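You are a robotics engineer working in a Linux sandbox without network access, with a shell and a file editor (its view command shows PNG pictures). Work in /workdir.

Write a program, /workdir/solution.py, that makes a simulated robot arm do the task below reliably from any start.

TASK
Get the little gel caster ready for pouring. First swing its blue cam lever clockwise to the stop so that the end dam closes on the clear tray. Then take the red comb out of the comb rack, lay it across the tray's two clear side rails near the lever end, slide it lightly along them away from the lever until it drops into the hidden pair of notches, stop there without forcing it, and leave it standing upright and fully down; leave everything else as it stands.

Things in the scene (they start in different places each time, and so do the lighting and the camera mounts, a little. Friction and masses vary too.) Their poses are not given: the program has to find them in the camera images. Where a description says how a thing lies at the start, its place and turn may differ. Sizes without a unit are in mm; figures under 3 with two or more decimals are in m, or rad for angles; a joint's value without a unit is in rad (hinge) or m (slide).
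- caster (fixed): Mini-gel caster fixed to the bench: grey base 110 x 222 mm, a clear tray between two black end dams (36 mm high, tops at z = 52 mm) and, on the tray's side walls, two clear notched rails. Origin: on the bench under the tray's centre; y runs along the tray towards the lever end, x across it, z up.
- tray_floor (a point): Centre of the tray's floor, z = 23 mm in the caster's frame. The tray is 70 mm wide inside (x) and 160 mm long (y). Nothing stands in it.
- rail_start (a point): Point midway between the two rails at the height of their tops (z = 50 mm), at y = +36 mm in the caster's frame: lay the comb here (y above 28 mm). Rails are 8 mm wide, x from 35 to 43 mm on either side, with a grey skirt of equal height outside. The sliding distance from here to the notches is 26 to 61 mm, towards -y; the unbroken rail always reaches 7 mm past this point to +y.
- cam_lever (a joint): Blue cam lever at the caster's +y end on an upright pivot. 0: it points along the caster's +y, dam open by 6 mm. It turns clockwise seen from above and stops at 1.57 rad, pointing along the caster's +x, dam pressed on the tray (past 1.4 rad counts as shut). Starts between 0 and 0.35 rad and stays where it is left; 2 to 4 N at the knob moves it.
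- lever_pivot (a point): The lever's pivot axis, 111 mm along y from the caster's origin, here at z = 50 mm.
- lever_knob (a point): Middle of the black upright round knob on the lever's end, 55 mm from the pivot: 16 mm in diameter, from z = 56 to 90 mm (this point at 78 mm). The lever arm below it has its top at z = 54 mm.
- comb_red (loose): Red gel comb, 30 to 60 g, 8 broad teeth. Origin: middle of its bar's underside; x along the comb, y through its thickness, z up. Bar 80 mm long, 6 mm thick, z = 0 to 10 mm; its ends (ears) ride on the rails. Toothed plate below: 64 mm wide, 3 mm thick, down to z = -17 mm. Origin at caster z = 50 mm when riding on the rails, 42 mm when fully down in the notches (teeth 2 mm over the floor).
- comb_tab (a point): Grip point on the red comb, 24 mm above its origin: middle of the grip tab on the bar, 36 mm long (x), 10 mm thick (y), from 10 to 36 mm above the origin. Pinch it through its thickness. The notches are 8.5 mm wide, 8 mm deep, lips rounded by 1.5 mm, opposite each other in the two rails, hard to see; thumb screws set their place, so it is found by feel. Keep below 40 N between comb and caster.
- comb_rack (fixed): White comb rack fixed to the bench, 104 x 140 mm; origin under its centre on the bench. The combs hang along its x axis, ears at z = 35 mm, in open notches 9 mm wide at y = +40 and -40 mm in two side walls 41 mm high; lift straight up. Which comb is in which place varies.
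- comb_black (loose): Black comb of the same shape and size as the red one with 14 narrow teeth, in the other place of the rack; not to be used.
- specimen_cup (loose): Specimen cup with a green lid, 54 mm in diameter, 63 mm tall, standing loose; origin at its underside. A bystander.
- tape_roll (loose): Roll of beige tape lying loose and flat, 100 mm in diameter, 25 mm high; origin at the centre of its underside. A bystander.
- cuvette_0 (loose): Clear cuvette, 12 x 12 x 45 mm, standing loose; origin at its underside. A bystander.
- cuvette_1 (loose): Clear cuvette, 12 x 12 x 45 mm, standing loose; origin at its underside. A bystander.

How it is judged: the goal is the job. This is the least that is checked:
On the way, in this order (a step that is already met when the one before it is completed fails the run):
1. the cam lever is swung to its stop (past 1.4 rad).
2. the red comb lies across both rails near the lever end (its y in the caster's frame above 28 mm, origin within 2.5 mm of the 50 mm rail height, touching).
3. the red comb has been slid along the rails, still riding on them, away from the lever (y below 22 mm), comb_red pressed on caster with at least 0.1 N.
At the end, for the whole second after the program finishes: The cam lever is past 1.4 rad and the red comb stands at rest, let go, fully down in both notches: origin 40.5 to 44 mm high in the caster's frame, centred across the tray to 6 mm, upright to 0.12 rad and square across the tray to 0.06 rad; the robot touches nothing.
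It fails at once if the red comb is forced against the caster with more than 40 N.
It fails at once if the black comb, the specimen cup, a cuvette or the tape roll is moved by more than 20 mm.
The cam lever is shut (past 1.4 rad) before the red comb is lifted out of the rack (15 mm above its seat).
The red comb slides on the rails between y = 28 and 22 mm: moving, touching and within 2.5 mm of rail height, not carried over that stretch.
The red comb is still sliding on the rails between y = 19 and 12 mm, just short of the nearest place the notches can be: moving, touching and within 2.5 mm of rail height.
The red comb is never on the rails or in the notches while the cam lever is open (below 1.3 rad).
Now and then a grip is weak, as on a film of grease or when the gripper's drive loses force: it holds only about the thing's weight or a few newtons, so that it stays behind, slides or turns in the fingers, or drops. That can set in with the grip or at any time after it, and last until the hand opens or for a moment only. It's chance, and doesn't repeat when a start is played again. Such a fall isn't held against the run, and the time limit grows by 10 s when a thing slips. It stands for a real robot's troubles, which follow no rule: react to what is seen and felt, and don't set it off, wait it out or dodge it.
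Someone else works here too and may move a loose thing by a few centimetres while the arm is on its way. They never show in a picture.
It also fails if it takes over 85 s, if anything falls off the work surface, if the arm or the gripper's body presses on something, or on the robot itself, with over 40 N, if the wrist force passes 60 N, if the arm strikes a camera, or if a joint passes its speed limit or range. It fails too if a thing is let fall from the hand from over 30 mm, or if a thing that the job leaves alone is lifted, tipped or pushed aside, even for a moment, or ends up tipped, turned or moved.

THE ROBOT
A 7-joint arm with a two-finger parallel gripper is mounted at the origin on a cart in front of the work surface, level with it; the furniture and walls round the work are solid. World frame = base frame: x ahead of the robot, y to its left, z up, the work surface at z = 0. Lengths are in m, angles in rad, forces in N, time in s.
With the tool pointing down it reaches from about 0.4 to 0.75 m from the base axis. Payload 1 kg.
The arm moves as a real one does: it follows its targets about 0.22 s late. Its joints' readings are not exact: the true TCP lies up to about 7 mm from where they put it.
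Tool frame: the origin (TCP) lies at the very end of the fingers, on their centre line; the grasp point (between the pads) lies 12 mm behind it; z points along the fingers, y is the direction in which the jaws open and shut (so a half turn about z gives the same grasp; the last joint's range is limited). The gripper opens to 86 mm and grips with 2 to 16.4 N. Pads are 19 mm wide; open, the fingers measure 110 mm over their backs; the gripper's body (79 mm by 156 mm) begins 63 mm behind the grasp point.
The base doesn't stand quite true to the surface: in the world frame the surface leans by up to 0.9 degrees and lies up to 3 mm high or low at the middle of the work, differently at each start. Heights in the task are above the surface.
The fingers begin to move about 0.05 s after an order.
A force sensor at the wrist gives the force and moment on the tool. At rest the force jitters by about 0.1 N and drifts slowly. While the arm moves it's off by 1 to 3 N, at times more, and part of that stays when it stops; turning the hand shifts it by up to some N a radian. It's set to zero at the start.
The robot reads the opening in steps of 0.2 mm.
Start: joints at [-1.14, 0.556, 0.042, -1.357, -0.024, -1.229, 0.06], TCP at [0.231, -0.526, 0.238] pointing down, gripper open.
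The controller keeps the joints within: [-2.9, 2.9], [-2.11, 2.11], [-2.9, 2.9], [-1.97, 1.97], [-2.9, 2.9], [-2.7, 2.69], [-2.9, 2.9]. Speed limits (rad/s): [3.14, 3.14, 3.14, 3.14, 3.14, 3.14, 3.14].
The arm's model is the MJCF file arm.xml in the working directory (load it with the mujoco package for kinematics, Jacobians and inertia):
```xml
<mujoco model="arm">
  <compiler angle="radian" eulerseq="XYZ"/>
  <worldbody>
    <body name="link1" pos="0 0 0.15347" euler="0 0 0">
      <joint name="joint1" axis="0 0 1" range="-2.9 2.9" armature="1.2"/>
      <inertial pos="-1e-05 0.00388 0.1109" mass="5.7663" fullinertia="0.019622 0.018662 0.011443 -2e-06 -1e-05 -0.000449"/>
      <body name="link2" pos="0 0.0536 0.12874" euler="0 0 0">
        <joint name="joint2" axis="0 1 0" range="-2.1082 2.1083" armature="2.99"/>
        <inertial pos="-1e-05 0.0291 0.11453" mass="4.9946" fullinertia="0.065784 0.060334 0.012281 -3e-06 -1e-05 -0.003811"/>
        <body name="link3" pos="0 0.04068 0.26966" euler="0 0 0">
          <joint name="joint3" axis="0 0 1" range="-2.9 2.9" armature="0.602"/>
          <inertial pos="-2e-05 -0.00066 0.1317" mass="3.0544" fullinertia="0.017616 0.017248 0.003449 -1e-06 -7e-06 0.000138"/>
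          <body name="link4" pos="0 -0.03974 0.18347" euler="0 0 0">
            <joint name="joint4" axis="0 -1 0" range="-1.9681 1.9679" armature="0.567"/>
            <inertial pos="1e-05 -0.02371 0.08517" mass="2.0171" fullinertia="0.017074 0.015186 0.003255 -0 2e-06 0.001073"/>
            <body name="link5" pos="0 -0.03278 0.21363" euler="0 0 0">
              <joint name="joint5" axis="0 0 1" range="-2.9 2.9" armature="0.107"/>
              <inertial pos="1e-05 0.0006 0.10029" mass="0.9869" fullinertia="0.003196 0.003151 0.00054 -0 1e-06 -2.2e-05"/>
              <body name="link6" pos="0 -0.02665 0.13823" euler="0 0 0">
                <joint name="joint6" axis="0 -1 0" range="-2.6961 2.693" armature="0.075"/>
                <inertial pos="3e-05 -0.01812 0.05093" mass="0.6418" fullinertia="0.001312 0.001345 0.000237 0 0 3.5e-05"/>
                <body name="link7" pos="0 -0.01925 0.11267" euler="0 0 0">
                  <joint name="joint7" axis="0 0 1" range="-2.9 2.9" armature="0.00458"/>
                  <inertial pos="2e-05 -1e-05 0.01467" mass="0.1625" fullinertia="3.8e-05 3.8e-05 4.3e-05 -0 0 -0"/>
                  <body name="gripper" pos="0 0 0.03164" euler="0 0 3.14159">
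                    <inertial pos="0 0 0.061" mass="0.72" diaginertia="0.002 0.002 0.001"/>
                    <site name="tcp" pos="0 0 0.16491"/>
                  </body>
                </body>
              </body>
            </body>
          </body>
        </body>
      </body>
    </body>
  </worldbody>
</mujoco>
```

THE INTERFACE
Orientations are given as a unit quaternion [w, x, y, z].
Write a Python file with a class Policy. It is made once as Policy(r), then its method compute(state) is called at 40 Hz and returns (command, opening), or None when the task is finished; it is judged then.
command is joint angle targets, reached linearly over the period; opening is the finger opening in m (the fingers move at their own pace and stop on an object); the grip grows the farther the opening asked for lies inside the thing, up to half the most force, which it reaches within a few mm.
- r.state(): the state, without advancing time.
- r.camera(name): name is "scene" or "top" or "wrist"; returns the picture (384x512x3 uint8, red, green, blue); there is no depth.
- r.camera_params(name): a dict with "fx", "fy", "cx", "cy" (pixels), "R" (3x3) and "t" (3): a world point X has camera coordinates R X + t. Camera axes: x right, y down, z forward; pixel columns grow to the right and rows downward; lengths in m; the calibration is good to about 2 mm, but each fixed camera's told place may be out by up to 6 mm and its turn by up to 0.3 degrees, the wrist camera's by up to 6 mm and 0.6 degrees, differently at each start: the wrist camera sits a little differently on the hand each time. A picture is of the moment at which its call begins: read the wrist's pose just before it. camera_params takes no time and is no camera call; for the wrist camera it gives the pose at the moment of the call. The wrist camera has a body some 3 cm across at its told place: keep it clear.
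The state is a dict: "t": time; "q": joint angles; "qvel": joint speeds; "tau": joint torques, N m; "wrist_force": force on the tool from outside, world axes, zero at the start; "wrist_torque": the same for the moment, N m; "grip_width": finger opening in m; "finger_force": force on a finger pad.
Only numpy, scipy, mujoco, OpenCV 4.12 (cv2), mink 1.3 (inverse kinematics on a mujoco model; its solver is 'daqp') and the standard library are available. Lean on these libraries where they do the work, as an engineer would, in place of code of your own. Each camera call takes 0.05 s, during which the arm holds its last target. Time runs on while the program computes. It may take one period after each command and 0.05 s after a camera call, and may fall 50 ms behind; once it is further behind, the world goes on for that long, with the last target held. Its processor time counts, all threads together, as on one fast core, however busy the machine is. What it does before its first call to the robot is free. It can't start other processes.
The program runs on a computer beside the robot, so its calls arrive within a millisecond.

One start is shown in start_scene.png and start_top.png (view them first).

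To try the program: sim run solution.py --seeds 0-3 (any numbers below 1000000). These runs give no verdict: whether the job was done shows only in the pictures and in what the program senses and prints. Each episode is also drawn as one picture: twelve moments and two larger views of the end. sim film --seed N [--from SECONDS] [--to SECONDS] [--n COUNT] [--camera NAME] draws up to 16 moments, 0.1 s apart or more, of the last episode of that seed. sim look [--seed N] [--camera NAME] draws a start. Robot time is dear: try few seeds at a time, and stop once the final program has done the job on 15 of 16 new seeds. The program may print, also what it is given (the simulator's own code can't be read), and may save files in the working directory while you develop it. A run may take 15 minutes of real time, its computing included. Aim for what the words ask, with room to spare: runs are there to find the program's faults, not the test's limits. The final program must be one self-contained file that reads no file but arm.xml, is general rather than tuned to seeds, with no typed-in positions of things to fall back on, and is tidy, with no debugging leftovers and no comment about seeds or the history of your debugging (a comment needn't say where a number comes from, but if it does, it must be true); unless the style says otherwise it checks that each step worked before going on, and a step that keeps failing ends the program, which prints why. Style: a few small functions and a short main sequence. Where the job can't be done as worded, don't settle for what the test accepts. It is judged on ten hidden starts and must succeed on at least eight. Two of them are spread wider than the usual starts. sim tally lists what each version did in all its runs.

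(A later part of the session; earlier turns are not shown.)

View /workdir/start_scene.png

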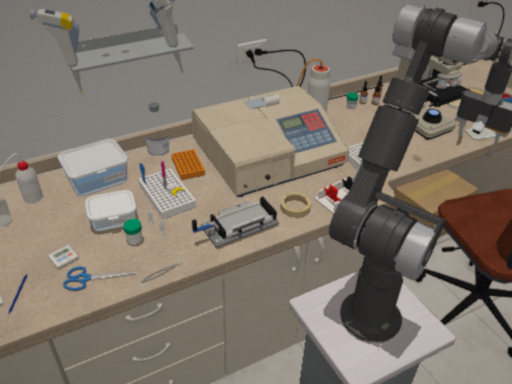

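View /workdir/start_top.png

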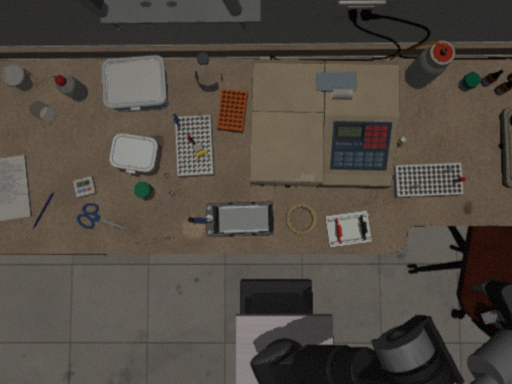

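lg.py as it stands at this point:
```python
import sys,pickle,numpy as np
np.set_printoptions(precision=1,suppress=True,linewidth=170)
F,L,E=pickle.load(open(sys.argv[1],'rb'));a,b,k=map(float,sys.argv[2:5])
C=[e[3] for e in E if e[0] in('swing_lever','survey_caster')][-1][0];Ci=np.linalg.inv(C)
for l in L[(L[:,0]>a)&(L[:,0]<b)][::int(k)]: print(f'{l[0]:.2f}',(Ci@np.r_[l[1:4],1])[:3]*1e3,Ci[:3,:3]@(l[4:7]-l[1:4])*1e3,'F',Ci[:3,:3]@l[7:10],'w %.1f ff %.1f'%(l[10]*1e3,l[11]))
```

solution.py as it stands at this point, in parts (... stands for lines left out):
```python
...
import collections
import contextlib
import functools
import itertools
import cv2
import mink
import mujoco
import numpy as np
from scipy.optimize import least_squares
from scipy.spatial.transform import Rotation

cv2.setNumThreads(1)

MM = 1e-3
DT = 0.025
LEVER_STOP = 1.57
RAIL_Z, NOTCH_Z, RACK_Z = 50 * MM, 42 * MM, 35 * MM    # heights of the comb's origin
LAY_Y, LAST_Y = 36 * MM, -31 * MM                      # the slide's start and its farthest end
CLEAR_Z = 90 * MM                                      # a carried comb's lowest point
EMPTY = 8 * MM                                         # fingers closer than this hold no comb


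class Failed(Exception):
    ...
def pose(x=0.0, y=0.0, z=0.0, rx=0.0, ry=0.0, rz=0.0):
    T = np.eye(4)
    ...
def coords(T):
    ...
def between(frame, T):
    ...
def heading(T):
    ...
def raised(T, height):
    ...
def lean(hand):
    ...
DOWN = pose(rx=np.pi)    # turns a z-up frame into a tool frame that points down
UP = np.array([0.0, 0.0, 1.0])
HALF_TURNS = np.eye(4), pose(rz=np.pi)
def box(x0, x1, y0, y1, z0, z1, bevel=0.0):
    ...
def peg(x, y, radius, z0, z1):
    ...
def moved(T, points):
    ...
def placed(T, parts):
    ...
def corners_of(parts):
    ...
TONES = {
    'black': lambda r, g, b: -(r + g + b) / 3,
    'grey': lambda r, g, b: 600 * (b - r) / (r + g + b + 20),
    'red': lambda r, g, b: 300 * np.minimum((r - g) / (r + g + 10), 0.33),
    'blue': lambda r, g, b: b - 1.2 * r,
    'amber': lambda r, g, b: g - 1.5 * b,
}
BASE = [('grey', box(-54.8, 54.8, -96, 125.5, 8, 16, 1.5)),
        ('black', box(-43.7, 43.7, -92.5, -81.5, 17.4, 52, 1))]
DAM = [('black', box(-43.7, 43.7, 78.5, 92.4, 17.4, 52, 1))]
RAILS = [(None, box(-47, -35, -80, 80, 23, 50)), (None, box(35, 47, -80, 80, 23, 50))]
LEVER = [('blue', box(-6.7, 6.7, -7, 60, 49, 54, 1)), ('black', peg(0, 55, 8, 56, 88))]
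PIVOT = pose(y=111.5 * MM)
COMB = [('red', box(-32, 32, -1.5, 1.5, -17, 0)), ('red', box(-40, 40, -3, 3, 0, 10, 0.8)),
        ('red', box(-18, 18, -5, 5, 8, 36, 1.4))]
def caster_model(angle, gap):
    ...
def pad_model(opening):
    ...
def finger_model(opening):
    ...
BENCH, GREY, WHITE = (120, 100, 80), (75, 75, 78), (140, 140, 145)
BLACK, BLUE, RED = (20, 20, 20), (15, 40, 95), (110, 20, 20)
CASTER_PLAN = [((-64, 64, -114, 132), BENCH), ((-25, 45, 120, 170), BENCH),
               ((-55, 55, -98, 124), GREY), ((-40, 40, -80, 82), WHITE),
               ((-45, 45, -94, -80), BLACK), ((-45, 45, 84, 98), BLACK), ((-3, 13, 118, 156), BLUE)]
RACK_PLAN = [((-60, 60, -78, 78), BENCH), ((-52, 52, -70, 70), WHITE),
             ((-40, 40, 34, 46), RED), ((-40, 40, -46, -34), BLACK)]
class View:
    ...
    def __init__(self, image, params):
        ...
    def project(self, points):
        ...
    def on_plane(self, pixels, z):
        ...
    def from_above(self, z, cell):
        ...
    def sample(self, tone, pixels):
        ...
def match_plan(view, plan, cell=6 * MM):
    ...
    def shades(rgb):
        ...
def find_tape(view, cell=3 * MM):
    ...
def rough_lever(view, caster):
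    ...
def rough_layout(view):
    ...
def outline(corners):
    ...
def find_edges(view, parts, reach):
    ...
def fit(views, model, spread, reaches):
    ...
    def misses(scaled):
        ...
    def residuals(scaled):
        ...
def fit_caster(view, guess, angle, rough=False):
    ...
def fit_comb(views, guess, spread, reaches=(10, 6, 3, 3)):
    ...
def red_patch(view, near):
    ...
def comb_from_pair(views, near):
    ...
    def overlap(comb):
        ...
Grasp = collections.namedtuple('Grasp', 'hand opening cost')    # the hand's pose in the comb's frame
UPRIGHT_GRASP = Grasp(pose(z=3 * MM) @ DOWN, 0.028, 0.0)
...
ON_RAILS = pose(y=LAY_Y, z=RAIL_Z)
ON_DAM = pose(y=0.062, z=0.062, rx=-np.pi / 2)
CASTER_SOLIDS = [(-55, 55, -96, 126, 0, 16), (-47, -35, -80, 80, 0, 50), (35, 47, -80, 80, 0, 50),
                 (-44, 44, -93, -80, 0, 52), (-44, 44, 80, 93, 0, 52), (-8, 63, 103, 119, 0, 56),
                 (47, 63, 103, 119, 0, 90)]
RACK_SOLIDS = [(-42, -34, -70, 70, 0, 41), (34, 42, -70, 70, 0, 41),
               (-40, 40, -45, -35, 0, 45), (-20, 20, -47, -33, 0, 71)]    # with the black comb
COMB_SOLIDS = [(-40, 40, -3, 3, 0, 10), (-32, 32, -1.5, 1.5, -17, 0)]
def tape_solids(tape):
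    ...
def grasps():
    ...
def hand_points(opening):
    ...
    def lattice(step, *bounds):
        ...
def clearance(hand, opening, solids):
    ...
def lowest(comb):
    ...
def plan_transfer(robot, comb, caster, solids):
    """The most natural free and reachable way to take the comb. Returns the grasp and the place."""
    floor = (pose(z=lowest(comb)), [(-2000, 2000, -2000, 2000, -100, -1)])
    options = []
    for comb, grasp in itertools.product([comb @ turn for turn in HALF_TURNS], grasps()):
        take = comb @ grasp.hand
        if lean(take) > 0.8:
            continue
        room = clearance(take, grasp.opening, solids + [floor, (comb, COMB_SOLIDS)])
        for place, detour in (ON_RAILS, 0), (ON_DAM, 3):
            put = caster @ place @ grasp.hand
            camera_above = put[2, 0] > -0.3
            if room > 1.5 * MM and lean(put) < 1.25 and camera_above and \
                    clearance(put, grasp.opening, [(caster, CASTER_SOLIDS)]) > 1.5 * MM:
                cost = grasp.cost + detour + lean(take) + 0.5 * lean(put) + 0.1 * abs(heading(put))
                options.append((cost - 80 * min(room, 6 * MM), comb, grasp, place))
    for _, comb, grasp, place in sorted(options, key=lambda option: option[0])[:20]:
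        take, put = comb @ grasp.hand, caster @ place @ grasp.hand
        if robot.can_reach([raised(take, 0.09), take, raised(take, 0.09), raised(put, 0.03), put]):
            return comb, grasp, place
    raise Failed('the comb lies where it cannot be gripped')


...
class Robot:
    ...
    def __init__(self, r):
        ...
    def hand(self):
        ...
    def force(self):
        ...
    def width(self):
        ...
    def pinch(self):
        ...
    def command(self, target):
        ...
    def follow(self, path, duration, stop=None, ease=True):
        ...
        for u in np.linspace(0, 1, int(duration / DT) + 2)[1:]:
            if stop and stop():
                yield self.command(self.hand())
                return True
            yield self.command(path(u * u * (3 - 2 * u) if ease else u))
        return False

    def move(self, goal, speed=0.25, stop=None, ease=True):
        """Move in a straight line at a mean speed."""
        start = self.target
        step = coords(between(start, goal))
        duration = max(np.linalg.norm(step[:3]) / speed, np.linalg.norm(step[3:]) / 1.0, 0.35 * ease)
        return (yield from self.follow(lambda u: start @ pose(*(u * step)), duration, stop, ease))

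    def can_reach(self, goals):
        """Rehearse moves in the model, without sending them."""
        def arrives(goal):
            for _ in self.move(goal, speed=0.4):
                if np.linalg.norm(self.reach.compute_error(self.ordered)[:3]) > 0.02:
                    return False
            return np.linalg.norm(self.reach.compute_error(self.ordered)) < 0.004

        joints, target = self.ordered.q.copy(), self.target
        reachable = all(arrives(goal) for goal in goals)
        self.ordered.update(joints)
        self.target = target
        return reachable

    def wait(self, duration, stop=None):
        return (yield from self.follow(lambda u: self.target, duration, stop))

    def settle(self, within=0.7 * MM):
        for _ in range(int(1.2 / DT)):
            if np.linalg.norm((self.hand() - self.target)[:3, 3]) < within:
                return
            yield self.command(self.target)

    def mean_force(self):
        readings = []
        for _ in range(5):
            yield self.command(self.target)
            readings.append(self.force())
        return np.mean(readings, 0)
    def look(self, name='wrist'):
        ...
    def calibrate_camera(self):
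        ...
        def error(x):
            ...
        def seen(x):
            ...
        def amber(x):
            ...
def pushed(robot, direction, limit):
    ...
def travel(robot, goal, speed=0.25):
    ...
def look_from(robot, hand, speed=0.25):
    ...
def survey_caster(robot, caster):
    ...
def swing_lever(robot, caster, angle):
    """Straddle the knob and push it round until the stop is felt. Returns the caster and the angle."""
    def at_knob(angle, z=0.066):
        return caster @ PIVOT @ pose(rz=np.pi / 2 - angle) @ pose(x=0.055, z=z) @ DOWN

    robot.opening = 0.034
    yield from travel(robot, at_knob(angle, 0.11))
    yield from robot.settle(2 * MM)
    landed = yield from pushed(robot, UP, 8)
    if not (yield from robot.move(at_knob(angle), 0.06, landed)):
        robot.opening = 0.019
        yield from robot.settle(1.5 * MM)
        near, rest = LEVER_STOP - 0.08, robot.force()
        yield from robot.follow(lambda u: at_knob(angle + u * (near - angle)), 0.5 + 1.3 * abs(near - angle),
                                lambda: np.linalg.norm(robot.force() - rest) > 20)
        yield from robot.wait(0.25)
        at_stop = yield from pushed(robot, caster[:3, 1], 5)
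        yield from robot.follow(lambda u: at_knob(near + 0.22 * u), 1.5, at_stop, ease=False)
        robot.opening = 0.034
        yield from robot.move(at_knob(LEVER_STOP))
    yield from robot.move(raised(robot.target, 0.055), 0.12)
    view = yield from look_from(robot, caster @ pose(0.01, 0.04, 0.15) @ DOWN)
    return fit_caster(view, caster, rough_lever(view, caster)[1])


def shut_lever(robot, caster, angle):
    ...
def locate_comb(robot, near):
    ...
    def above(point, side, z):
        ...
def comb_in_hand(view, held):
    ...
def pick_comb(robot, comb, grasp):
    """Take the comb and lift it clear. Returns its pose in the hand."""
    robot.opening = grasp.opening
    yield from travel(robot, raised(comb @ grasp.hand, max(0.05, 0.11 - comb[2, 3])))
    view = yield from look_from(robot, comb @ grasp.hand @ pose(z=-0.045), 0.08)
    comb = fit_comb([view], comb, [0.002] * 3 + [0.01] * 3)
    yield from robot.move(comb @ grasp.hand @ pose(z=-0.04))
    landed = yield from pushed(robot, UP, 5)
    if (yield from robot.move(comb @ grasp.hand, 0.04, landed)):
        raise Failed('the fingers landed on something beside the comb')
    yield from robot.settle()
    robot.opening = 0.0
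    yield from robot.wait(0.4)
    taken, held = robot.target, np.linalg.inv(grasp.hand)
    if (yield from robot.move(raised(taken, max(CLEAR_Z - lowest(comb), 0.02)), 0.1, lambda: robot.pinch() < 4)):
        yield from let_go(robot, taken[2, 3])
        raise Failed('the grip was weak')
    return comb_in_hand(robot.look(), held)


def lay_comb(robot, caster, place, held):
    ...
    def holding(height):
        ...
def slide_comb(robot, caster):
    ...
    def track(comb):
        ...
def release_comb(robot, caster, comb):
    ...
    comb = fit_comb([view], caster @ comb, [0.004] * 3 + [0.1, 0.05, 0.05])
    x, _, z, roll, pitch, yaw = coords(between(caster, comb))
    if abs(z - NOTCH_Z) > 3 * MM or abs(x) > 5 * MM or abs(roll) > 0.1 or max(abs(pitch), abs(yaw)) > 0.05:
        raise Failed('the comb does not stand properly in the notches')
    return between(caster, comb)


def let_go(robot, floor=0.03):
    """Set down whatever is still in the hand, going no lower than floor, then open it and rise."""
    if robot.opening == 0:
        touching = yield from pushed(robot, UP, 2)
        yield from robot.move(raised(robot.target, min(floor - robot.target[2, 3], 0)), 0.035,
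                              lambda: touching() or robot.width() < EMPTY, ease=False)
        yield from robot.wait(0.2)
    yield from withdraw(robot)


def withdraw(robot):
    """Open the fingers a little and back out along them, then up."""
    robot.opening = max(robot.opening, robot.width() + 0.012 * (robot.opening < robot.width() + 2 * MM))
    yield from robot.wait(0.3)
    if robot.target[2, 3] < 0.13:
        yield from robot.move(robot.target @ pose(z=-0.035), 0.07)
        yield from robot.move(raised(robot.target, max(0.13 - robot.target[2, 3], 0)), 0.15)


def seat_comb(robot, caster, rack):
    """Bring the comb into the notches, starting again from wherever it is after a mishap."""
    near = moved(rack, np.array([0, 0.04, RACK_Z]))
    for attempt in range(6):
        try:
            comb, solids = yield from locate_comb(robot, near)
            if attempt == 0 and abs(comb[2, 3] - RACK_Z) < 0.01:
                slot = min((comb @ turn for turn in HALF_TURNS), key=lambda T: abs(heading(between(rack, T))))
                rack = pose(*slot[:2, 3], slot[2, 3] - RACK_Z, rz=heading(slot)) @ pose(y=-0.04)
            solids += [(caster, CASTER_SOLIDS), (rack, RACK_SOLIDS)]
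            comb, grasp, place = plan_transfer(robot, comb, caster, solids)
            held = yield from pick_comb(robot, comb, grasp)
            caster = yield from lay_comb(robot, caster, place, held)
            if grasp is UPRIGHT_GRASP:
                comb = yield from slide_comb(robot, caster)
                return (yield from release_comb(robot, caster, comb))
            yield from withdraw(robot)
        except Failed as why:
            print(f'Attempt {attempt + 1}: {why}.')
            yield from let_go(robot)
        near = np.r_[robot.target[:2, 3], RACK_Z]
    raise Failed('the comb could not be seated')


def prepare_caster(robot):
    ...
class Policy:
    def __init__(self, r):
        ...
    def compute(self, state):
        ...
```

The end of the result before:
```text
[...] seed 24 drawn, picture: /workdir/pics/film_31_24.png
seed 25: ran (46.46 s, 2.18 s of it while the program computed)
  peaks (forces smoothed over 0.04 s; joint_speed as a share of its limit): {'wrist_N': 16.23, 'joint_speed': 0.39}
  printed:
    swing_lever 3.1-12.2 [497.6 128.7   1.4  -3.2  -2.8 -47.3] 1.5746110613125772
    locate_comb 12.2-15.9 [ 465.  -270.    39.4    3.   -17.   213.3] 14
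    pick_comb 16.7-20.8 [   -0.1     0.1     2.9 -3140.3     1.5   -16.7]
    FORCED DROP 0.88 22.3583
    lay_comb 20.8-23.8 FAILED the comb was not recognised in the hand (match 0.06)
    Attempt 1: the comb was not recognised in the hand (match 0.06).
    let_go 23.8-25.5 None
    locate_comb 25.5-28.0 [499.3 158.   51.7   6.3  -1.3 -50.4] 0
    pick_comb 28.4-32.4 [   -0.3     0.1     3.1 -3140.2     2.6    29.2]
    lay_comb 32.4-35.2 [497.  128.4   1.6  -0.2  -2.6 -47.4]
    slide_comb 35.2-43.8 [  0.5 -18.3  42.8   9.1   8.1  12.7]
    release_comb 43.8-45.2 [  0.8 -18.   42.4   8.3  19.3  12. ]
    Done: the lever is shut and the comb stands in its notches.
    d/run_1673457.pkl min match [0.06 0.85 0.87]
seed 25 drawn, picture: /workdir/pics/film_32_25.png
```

```bash
cd /workdir; sim film --seed 10 --from 55 --to 64 --n 16 --camera wrist; python lg.py d/run_1653209.pkl 58 63 5; python lg.py d/run_1653209.pkl 29.6 31.2 3;  python -c "
import pickle,show
F,L,E=pickle.load(open('d/run_1653209.pkl','rb'));show.sheet([f for f in F if 51<f['t']<63])"
```

View /workdir/m.png

```text
picture: /workdir/pics/part_0_10.png
58.02 [ -0.3  53.7 110.8] [1.4 7.1 3.6] F [ 0.8 -0.   0.2] w 35.9 ff 8.2
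58.15 [ -0.2  50.8 109.9] [1.2 7.2 3.1] F [0.4 0.2 0.1] w 35.9 ff 8.2
58.27 [ -0.2  48.  109. ] [1.  7.2 2.6] F [ 0.6 -1.1  0.3] w 35.9 ff 8.2
58.40 [ -0.1  45.3 108.2] [0.9 7.2 2.2] F [ 0.1  0.2 -0.1] w 35.9 ff 8.2
58.52 [ -0.1  42.7 107.5] [-0.1  8.1 -0.7] F [ 0.3 -0.2 -0.4] w 35.9 ff 8.2
58.65 [ -0.1  40.4 106.8] [-3.2  4.8 -3.9] F [-0.  -0.   0.4] w 35.9 ff 8.2
58.77 [ -0.1  38.3 106.1] [-2.9  2.6 -4.5] F [ 0.1 -0.2  0.2] w 35.9 ff 8.2
58.90 [ -0.   36.5 105.6] [-0.4  2.4  0.3] F [ 0.5 -0.5  1.1] w 35.9 ff 8.2
59.02 [ -0.   35.  105.1] [-0.4  1.9  0. ] F [-0.4 -0.  -0.5] w 35.9 ff 8.2
59.15 [  0.   33.8 104.8] [0.5 1.2 0.2] F [ 0.4 -0.3 -0.1] w 35.9 ff 8.2
59.27 [  0.   33.1 104.6] [1.  0.7 0.2] F [-0.1 -0.2  0. ] w 35.9 ff 8.2
59.40 [  0.   32.8 104.5] [ 1.5  0.  -0. ] F [-0.1 -0.2  0.5] w 35.9 ff 8.2
59.52 [  0.   32.8 104.5] [ 1.9 -0.6 -0.3] F [ 0.1 -0.1  0.3] w 35.9 ff 8.2
59.65 [  0.   32.8 104.5] [ 2.3 -1.1  0.1] F [ 0.4 -0.3  0.3] w 35.9 ff 8.2
59.77 [  0.   32.7 104.4] [ 0.8 -0.1  0.7] F [-0.  -0.8  0.1] w 35.9 ff 8.2
59.95 [  0.2  31.5 103.3] [0.1 1.2 1.6] F [ 0.2 -0.5  0.4] w 35.9 ff 8.2
60.08 [  0.5  30.  101.9] [-0.5  2.2  2.5] F [-0.2 -0.6  0.5] w 35.9 ff 8.2
60.20 [  0.5  29.6 101.6] [-0.2  1.5  2.2] F [ 0.3 -0.3  0.4] w 35.9 ff 8.2
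60.33 [  0.5  29.6 101.4] [-0.2  1.2  1.4] F [ 0.1 -0.4  0.3] w 35.9 ff 8.2
60.45 [ 0.5 29.6 99. ] [-0.3  1.3  3.3] F [-0.1 -0.2  0.4] w 35.9 ff 8.2
60.58 [ 0.5 29.7 94.9] [-0.4  0.6  6.2] F [-0.1 -0.5  0.5] w 35.9 ff 8.2
60.70 [ 0.5 29.7 90.3] [-0.3  0.1  8.3] F [0.1 0.  0.7] w 35.9 ff 8.2
60.83 [ 0.5 29.7 86.2] [-0.  -0.4  8.1] F [-0.4 -0.2  0.2] w 35.9 ff 8.2
60.95 [ 0.5 29.7 83.9] [ 0.1 -0.8  6. ] F [ 0.1 -0.3  0.5] w 35.9 ff 8.2
61.08 [ 0.5 29.7 83.2] [ 0.3 -1.1  3. ] F [ 0.2 -0.6  0.7] w 35.9 ff 8.2
61.20 [ 0.5 29.7 82.6] [ 0.4 -1.2  1.7] F [ 0.2 -0.4  0.3] w 35.9 ff 8.2
61.33 [ 0.5 29.7 82. ] [ 0.4 -1.1  1.4] F [ 0.3 -0.5  0.5] w 35.9 ff 8.2
61.45 [ 0.5 29.7 81.4] [ 0.1 -0.7  1.6] F [ 0.3 -0.6  1.2] w 35.9 ff 8.2
61.58 [ 0.6 29.  82.8] [-0.  0. -0.] F [-0.2 -0.6  3.3] w 35.9 ff 8.2
61.70 [ 0.6 29.  82.8] [-0.6  0.7 -1.8] F [-0.  -1.   0.6] w 42.9 ff 0.0
61.83 [ 0.6 29.  82.8] [-0.4  0.2 -2. ] F [ 0.3 -0.4  1. ] w 47.6 ff 0.0
61.95 [ 0.6 31.3 85.7] [-0.6 -2.1 -5.1] F [ 0.5 -0.6  0.9] w 47.9 ff 0.0
62.08 [ 0.6 38.2 94.5] [ -1.2  -9.1 -14. ] F [ 0.1 -0.4  0.8] w 47.9 ff 0.0
62.20 [  0.7  46.  104.4] [ -1.  -14.8 -18.9] F [ 0.4 -0.8  0.3] w 47.9 ff 0.0
62.33 [  0.7  50.5 110.2] [ -0.8 -11.5 -14.2] F [-0.1 -0.5  0.4] w 47.9 ff 0.0
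62.45 [  0.7  50.7 113.5] [-0.9 -4.3 -7.7] F [0.5 0.6 0.9] w 47.9 ff 0.0
62.58 [  0.7  50.7 121.7] [ -0.5  -1.1 -10.6] F [-0.1 -0.2  1.2] w 47.9 ff 0.0
62.70 [  0.7  50.7 126.3] [  0.2  -0.7 -11.6] F [ 0.5 -0.3  0.7] w 47.9 ff 0.0
62.83 [  0.3  51.2 126.9] [ 0.  -1.  -6.9] F [ 0.  -0.7  0.7] w 51.8 ff 0.0
62.95 [ -0.9  52.6 128.4] [ 0.9 -1.5 -1.7] F [-0.4 -0.5 -0.6] w 67.6 ff 0.0
29.62 [  10.2 -146.7   28.1] [-1.4 -0.4 13. ] F [ 1.3 -0.8  1. ] w 74.9 ff 0.0
29.69 [  10.7 -146.6   24.9] [-1.2 -0.5 11.9] F [ 0.7 -0.6  0.6] w 74.9 ff 0.0
29.77 [  11.  -146.5   22.5] [-0.9 -0.4 10.2] F [ 0.7 -0.9  1. ] w 74.9 ff 0.0
29.84 [  11.2 -146.5   21. ] [-0.9 -0.4  7.9] F [ 0.7 -0.6  1.2] w 74.9 ff 0.0
29.92 [  11.3 -146.5   20.8] [-0.8 -0.5  5. ] F [ 0.6 -0.5  0.7] w 74.9 ff 0.0
29.99 [  11.3 -146.5   20.8] [-0.4 -0.4  2.7] F [ 0.9 -0.8  1.3] w 74.9 ff 0.0
30.07 [  11.3 -146.5   20.8] [-0.2 -0.3  1.3] F [ 1.1 -0.9  1. ] w 74.9 ff 0.0
30.14 [  11.3 -146.5   20.8] [ 0.  -0.2  0.7] F [ 1.2 -0.6  0.9] w 74.9 ff 0.0
30.22 [  11.3 -146.5   20.8] [ 0.1 -0.1  0.4] F [ 1.1 -0.8  0.9] w 74.9 ff 0.0
30.29 [  11.3 -146.5   20.8] [0.2 0.  0.3] F [ 1.2 -0.8  1. ] w 67.6 ff 0.0
30.37 [  11.3 -146.5   20.8] [ 0.1 -0.   0.2] F [ 1.  -0.7  1.4] w 63.7 ff 8.2
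30.44 [  11.3 -146.5   20.8] [ 0.1 -0.   0.2] F [ 0.7 -0.9  1.6] w 63.7 ff 8.2
30.52 [  11.3 -146.5   20.8] [ 0.1 -0.   0.2] F [ 0.8 -0.8  1.9] w 63.7 ff 8.2
30.59 [  11.3 -146.5   21. ] [ 0.1 -0.  -0.1] F [ 0.6 -0.9  1.7] w 63.7 ff 6.4
30.67 [  11.4 -146.5   20.8] [ 0.  0. -0.] F [ 0.8 -0.7  1.4] w 63.8 ff 3.8
30.74 [  11.4 -146.5   20.8] [-0.  0. -0.] F [ 0.6 -0.9  1.4] w 63.8 ff 3.7
30.82 [  11.4 -146.5   20.8] [-0.   0.2 -0.1] F [ 0.8 -0.8  1.5] w 63.8 ff 3.7
30.89 [  11.4 -146.5   20.8] [-0.   0.3 -0.1] F [ 0.9 -0.9  1.5] w 63.8 ff 3.7
30.97 [  11.4 -146.5   20.8] [-0.   0.3 -0.2] F [ 0.8 -0.9  1.6] w 63.8 ff 3.7
31.04 [  11.4 -146.5   20.8] [-0.   0.3 -0.2] F [ 1.  -0.6  1.5] w 63.8 ff 3.7
31.12 [  11.4 -146.5   20.8] [-0.   0.3 -0.2] F [ 0.9 -0.4  1.3] w 65.2 ff 0.0
31.19 [  11.4 -146.5   20.8] [-0.1  0.3 -0.2] F [ 0.9 -0.4  1.3] w 73.0 ff 0.0
```

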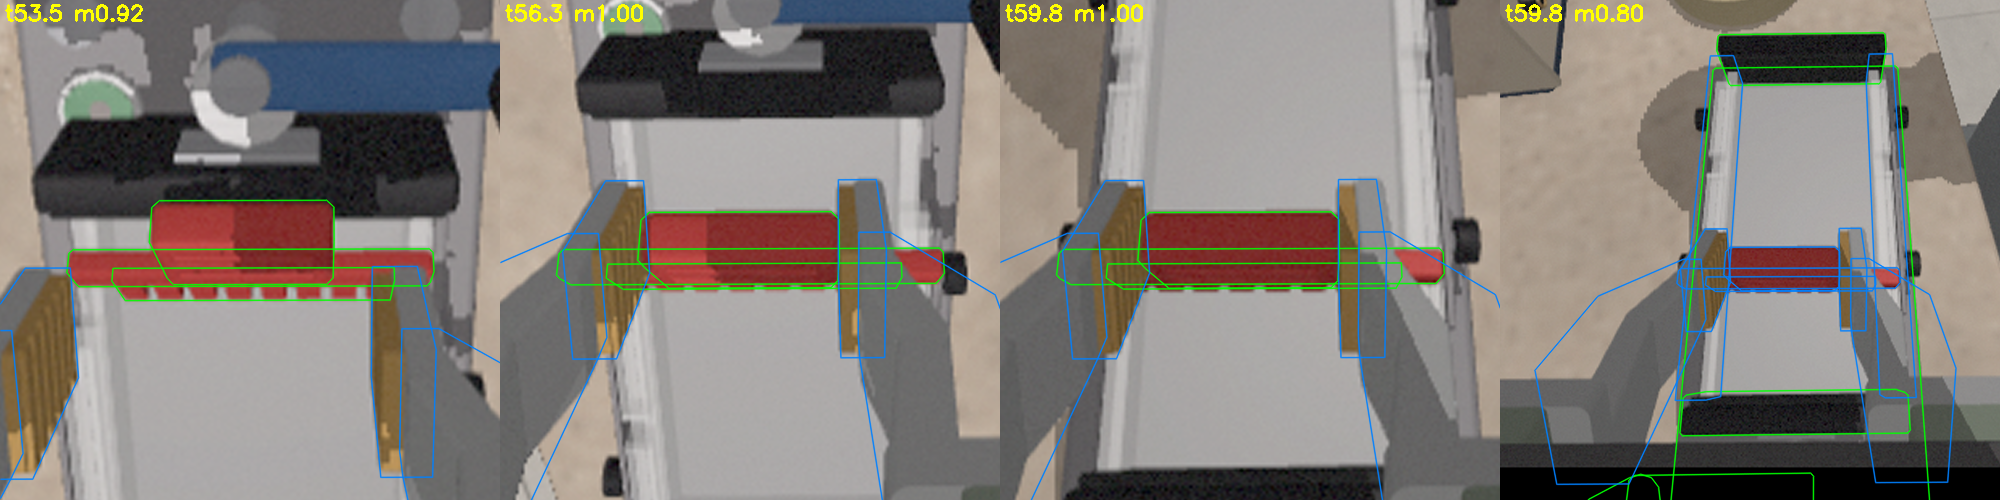

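View /workdir/pics/part_0_10.png

View /workdir/pics/film_30_10.png

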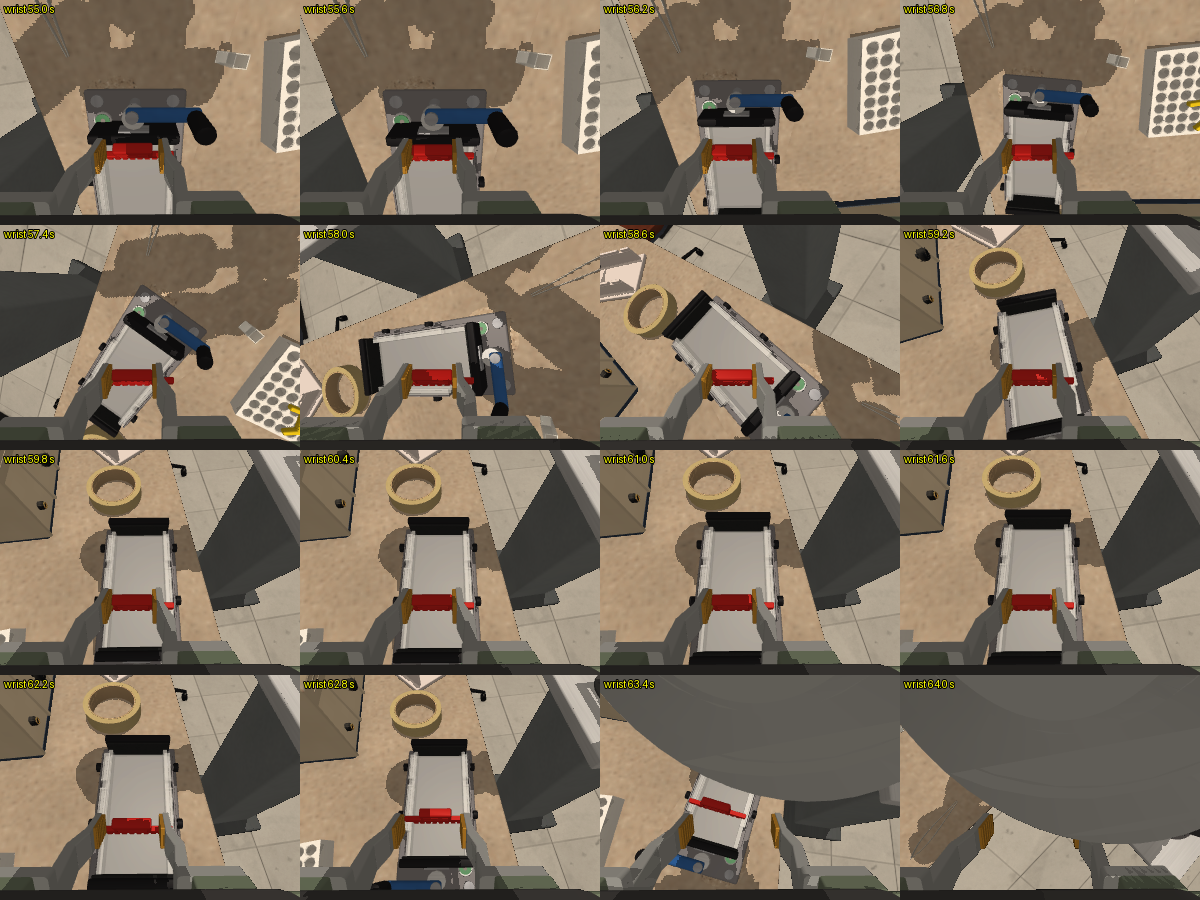

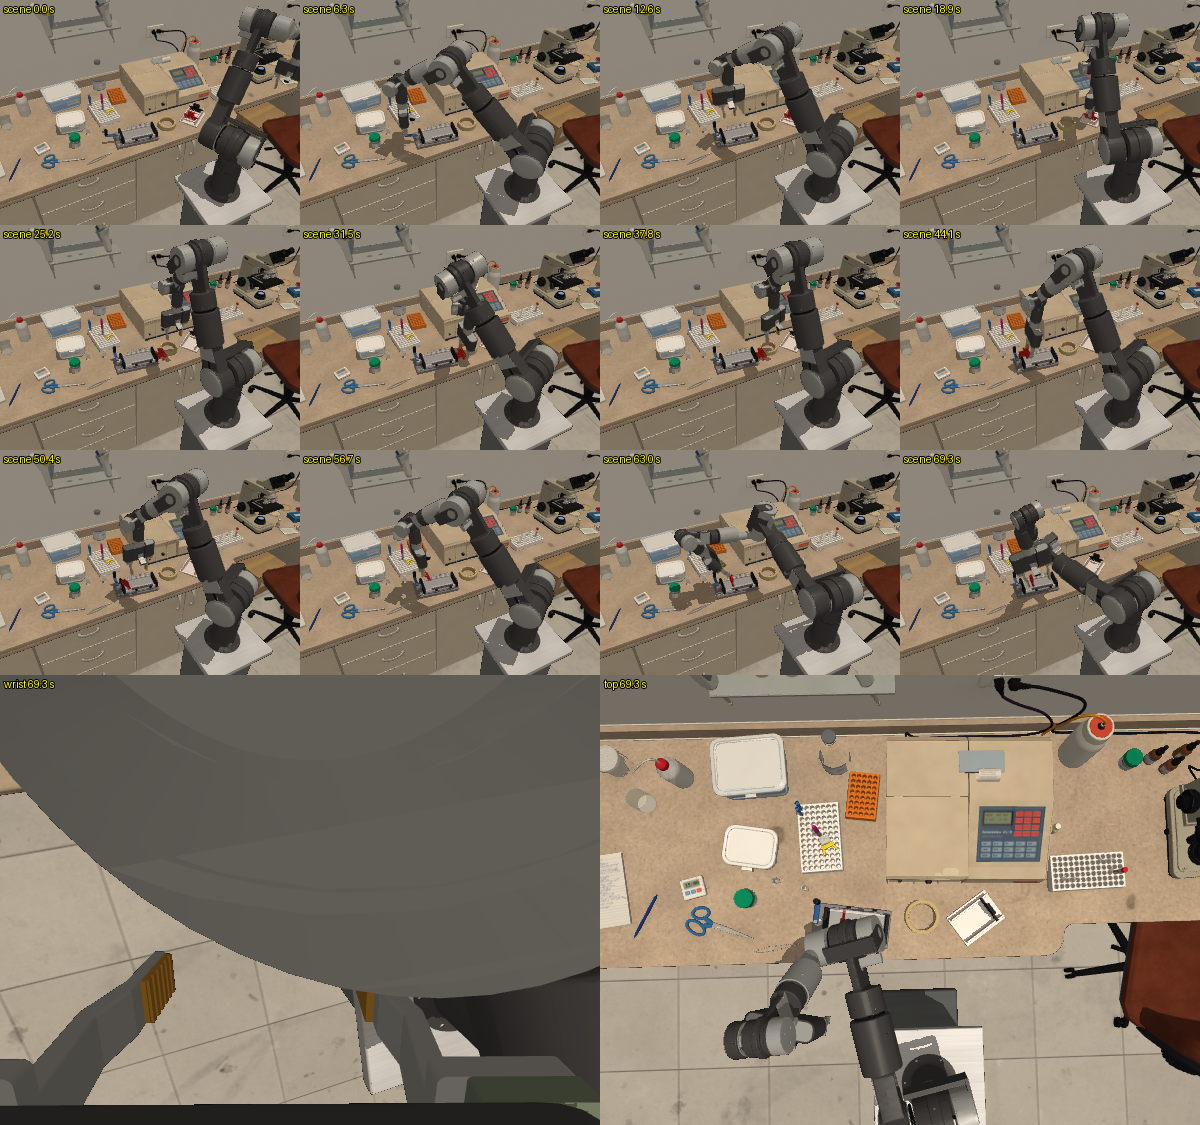

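```bash
cd /workdir; python - <<'E'
exec(open('ed.py').read())
span("    def move(self","    def wait(self",'''    def move(self, goal, speed=0.25, stop=None, ease=True):
        """Move in a straight line at a mean speed, turning by way of heading 0 to spare the last joint."""
        def split(T):
            swing = pose(*T[:3, 3], rz=heading(T))
            return np.r_[T[:3, 3], heading(T)], between(swing, T)

        def path(u):
            x, y, z, yaw = start + u * (end - start)
            return pose(x, y, z, rz=yaw) @ first_tilt @ pose(*(u * tilt))

        (start, first_tilt), (end, last_tilt) = split(self.target), split(goal)
        tilt = coords(between(first_tilt, last_tilt))
        turn = np.linalg.norm(np.r_[tilt, end[3] - start[3]])
        duration = max(np.linalg.norm((end - start)[:3]) / speed, turn / TURN_SPEED, 0.35 * ease)
        return (yield from self.follow(path, duration, stop, ease))

    def can_reach(self, goals):
        """Rehearse moves in the model: the hand must keep up and the elbow must stay up."""
        def error():
            return np.linalg.norm(self.reach.compute_error(self.ordered))

        def arrives(goal):
            return all(error() < 0.03 and abs(q[2]) < 1.1 for q, _ in self.move(goal, 0.3)) and error() < 0.004

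        joints, target = self.ordered.q.copy(), self.target
        reachable = all(arrives(goal) for goal in goals)
        self.ordered.update(joints)
        self.target = target
        return reachable

''')
rep("LEVER_STOP = 1.57\n","TURN_SPEED = 1.0\nLEVER_STOP = 1.57\n")
rep("cost = grasp.cost + detour + lean(take) + 0.5 * lean(put) + 0.1 * abs(heading(put))","""turning = abs(heading(take)) + abs(heading(put) - heading(take))
                cost = grasp.cost + detour + lean(take) + 0.5 * lean(put) + 0.15 * turning""")
rep("raised(put, 0.03), put]):","raised(put, 0.03), put, robot.target]):")
rep("def at_knob(angle, z=0.066)","def at_knob(angle, z=0.07)")
rep("robot.pinch() < 4","robot.pinch() < WEAK")
rep("EMPTY = 8","WEAK = 5.0                                             # a sound pinch gives 8.2 N on a pad\nEMPTY = 8")
span("def let_go","def seat_comb",'''def let_go(robot, floor=0.03):
    """Set down whatever is still in the hand, going no lower than floor, and withdraw."""
    if robot.opening == 0 and robot.width() > EMPTY:
        touching = yield from pushed(robot, UP, 2)
        yield from robot.move(raised(robot.target, min(floor - robot.target[2, 3], 0)), 0.035,
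                              lambda: touching() or robot.width() < EMPTY, ease=False)
        yield from robot.wait(0.2)
    yield from withdraw(robot)


def withdraw(robot):
    """Part the fingers and back out along them, then up."""
    if robot.opening < robot.width() + 2 * MM:
        robot.opening = min(robot.width() + 0.01, 0.085)
        yield from robot.wait(0.3)
    if robot.target[2, 3] < 0.12:
        yield from robot.move(robot.target @ pose(z=-0.035), 0.07)
        yield from robot.move(raised(robot.target, max(0.13 - robot.target[2, 3], 0)), 0.15)


''')
rep("if robot.opening < robot.width() + 2 * MM:","if robot.opening < 0.015:")
save()
E
t(){ (cat solution.py hook.py tamper.py; echo "FRAC=[$2]") > dev_$1.py; sim run dev_$1.py --seeds $1 | grep -v -e 'grip at' -e survey -e '^1 run' > out_$1.txt; }
t 10 0.25; t 26 0.5; t 27 0.02; t 28 0.35;  cat out_10.txt out_26.txt out_27.txt out_28.txt
```

```text
seed 10: ran (70.92 s, 3.22 s of it while the program computed)
  peaks (forces smoothed over 0.04 s; joint_speed as a share of its limit): {'wrist_N': 5.85, 'joint_speed': 0.69}
  printed:
    swing_lever 3.7-12.4 [ 454.2  202.6    3.6    1.7    2.3 -134.9] 1.5770225558584305
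    locate_comb 12.4-15.6 [ 446.3 -116.4   37.3   -6.1   42.4  622.6] 14
    pick_comb 16.2-20.5 [    0.3     0.1     3.  -3140.5     1.1    54.3]
    FORCED DROP 0.25 21.1917
    lay_comb 20.5-21.6 FAILED the comb was lost or struck something on the way
    Attempt 1: the comb was lost or struck something on the way.
    let_go 21.6-22.7 None
    locate_comb 22.7-25.0 [  431.     62.4     6.3   537.6 -1739.  -1994.5] 14
    plan 0.047 lean 0.31 0.18 head -0.98 dam 0.5833000000000013
    pick_comb 25.6-30.9 [   20.2     0.1    -3.4  1076.  -1073.9 -1286.8]
    lay_comb 30.9-35.0 [ 454.1  202.8    4.1    1.9    2.5 -135. ]
    locate_comb 36.1-39.4 [ 462.2  261.3   42.5   92.7 1195.9 2770.8] 0
    plan 0.047 lean 0.29 0.53 head 1.44 rails 0.5583000000000027
    pick_comb 39.9-44.9 [ -16.5   -0.3   28.7 1935.2 1926.3  512.6]
    lay_comb 44.9-48.5 [ 454.2  201.4    4.6    2.8    4.5 -136. ]
    locate_comb 49.6-52.4 [ 458.9  238.4   54.3   17.7    5.9 -139.7] 0
    pick_comb 52.7-56.4 [   -0.1     0.      3.3 -3141.1    -0.2     1.5]
    lay_comb 56.4-59.2 [ 453.9  202.5    3.9    6.5    3.1 -135. ]
    slide_comb 59.2-68.3 [  1.8 -20.3  42.7  12.2   6.9 -10.8]
    release_comb 68.3-69.6 [  2.1 -20.2  42.9   8.5   9.9 -12.5]
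    Done: the lever is shut and the comb stands in its notches.
    d/run_1694327.pkl min match [0.24 0.25 0.39]
seed 10 drawn, picture: /workdir/pics/film_33_10.png
seed 26: ran (71.34 s, 4.42 s of it while the program computed)
  peaks (forces smoothed over 0.04 s; joint_speed as a share of its limit): {'wrist_N': 8.7, 'joint_speed': 0.69}
  printed:
    swing_lever 3.5-11.9 [463.8 190.6  -1.8  -4.4  -1.8  87. ] 1.5724650603994272
    locate_comb 11.9-15.0 [ 424.7 -137.3   33.8   -1.9    1.5   94. ] 14
    pick_comb 15.5-19.5 [   0.5    0.2    2.2 3141.4    1.   -17.5]
    FORCED DROP 0.5 20.4833
    lay_comb 19.5-20.9 FAILED the comb was lost or struck something on the way
    Attempt 1: the comb was lost or struck something on the way.
    let_go 20.9-22.0 None
    locate_comb 22.0-24.4 [  464.3   176.     38.1    58.5 -1894.9 -1774.9] 14
    Attempt 2: the comb lies where it cannot be gripped.
    let_go 24.9-24.9 None
    locate_comb 24.9-27.2 [  464.2   175.9    38.7    48.6 -1891.7 -1762.8] 14
    plan 0.047 lean 0.41 0.17 head -1.21 dam 0.508300000000002
    pick_comb 27.7-32.9 [   21.4    -0.5    -3.4  1105.4 -1119.9 -1291.7]
    lay_comb 32.9-36.6 [464.2 190.9  -1.9  -4.4  -2.3  87. ]
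    locate_comb 37.8-40.9 [  457.7   255.     42.2  -144.   -864.7 -2703.4] 0
    plan 0.047 lean 0.2 0.52 head 1.84 rails 0.3999999999999986
    pick_comb 41.3-46.7 [ -15.2   -0.4   17.9 1918.9 1921.3  525.3]
    lay_comb 46.7-49.2 [464.4 189.1  -1.9  -4.4  -0.7  88. ]
    locate_comb 50.4-54.0 [461.1 227.   48.5   7.8  37.2  88.2] 14
    pick_comb 54.9-58.7 [    0.5     0.2     2.7 -3140.7     0.8    32.7]
    lay_comb 58.7-61.5 [463.9 190.2  -1.7  -1.3  -1.4  87. ]
    slide_comb 61.5-68.6 [ 0.2 -6.1 42.5 10.7 11.5 -1.5]
    release_comb 68.6-70.0 [ 0.3 -5.9 43.1  4.6 12.2 -4. ]
    Done: the lever is shut and the comb stands in its notches.
    d/run_1709017.pkl min match [0.2  0.21 0.3 ]
seed 26 drawn, picture: /workdir/pics/film_34_26.png
seed 27: ran (68.81 s, 3.21 s of it while the program computed)
  peaks (forces smoothed over 0.04 s; joint_speed as a share of its limit): {'wrist_N': 7.23, 'joint_speed': 0.69}
  printed:
    swing_lever 3.6-11.9 [454.  214.6   3.7   4.7 -16.1 -62.1] 1.5697995209093318
    locate_comb 11.9-15.2 [ 466.  -151.2   35.5    5.9  -23.5   96. ] 14
    pick_comb 15.8-19.9 [   -0.1    -0.      3.  -3141.6     2.2     5. ]
    FORCED DROP 0.02 20.2083
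    lay_comb 19.9-20.6 FAILED the comb was lost or struck something on the way
    Attempt 1: the comb was lost or struck something on the way.
    let_go 20.6-21.8 None
    locate_comb 21.8-24.1 [  449.8   -85.6     4.2   250.  -1963.6 -2212.9] 14
    plan 0.075 lean 0.12 0.02 head -1.33 dam 0.5833999999999975
    pick_comb 24.7-30.2 [  -14.      0.1     1.8  1228.  -1227.9 -1196.9]
    lay_comb 30.2-34.7 [453.2 215.5   3.7   5.2 -14.4 -63.6]
    locate_comb 35.8-39.4 [ 457.2  275.7   58.3   35.7 1909.4 2407.6] 0
    plan 0.047 lean 0.64 0.7 head 1.48 rails 0.6499999999999986
    pick_comb 40.0-45.1 [ -21.5    0.    18.2 1825.8 1824.5  651. ]
    lay_comb 45.1-48.9 [454.6 214.7   4.2   5.6 -14.9 -64.5]
    locate_comb 50.0-53.5 [ 456.1  251.1   54.7  -30.6  -24.4 3081.7] 0
    pick_comb 53.7-57.5 [   -0.4    -0.      3.4 -3141.3     1.5    -1.4]
    lay_comb 57.5-60.4 [453.7 215.    3.9   6.8 -17.9 -62.5]
    slide_comb 60.4-66.2 [ -1.    3.   42.2   0.4   3.4 -16.5]
    release_comb 66.2-67.5 [ -0.6   2.6  42.3  -4.    9.7 -16.9]
    Done: the lever is shut and the comb stands in its notches.
    d/run_1720373.pkl min match [0.24 0.82 0.83]
seed 27 drawn, picture: /workdir/pics/film_35_27.png
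seed 28: ran (72.28 s, 2.95 s of it while the program computed)
  peaks (forces smoothed over 0.04 s; joint_speed as a share of its limit): {'wrist_N': 7.43, 'joint_speed': 0.69}
  printed:
    swing_lever 3.5-12.6 [ 499.1  187.9    3.8    6.   -20.2 -182. ] 1.5666676514206042
    locate_comb 12.6-16.8 [ 430.  -369.2   38.3    0.7  -23.8  -20.6] 0
    pick_comb 17.2-21.4 [   -0.6    -0.      3.6 -3140.5     1.2     0.2]
    FORCED DROP 0.35 22.525
    lay_comb 21.4-22.9 FAILED the comb was lost or struck something on the way
    Attempt 1: the comb was lost or struck something on the way.
    let_go 22.9-24.1 None
    locate_comb 24.1-26.4 [ 424.1  -78.9    4.9 1248.8  829.7  977.4] 14
    plan 0.075 lean 0.03 0.17 head -0.38 dam 0.5082999999999984
    pick_comb 26.9-31.6 [  11.8    0.1   -1.9 1334.2 1337.2 1123.8]
    lay_comb 31.6-36.4 [ 497.8  189.1    5.2    2.2  -18.9 -182.2]
    locate_comb 37.6-40.8 [ 509.1  247.7   42.6   75.  1139.6 2735.7] 0
    plan 0.047 lean 0.09 0.7 head 1.39 rails 0.3415999999999997
    pick_comb 41.1-46.5 [ -21.3    0.    22.9 1844.6 1843.6  627.1]
    lay_comb 46.5-50.0 [ 498.9  188.2    4.5    2.9  -17.2 -183.8]
    locate_comb 51.2-54.6 [ 504.6  223.4   54.7  -32.1  -18.5 2962.3] 0
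    pick_comb 55.0-58.7 [   -0.4     0.      3.1 -3141.2    -1.     14.4]
    lay_comb 58.7-61.6 [ 498.4  188.     4.1    3.3  -21.7 -182.5]
    slide_comb 61.6-69.6 [  1.7 -13.4  42.3   8.5   8.9   1.3]
    release_comb 69.6-71.0 [  2.6 -13.6  42.7   4.    1.8   2.2]
    Done: the lever is shut and the comb stands in its notches.
    d/run_1732163.pkl min match [0.38 0.56 0.76]
seed 28 drawn, picture: /workdir/pics/film_36_28.png
```

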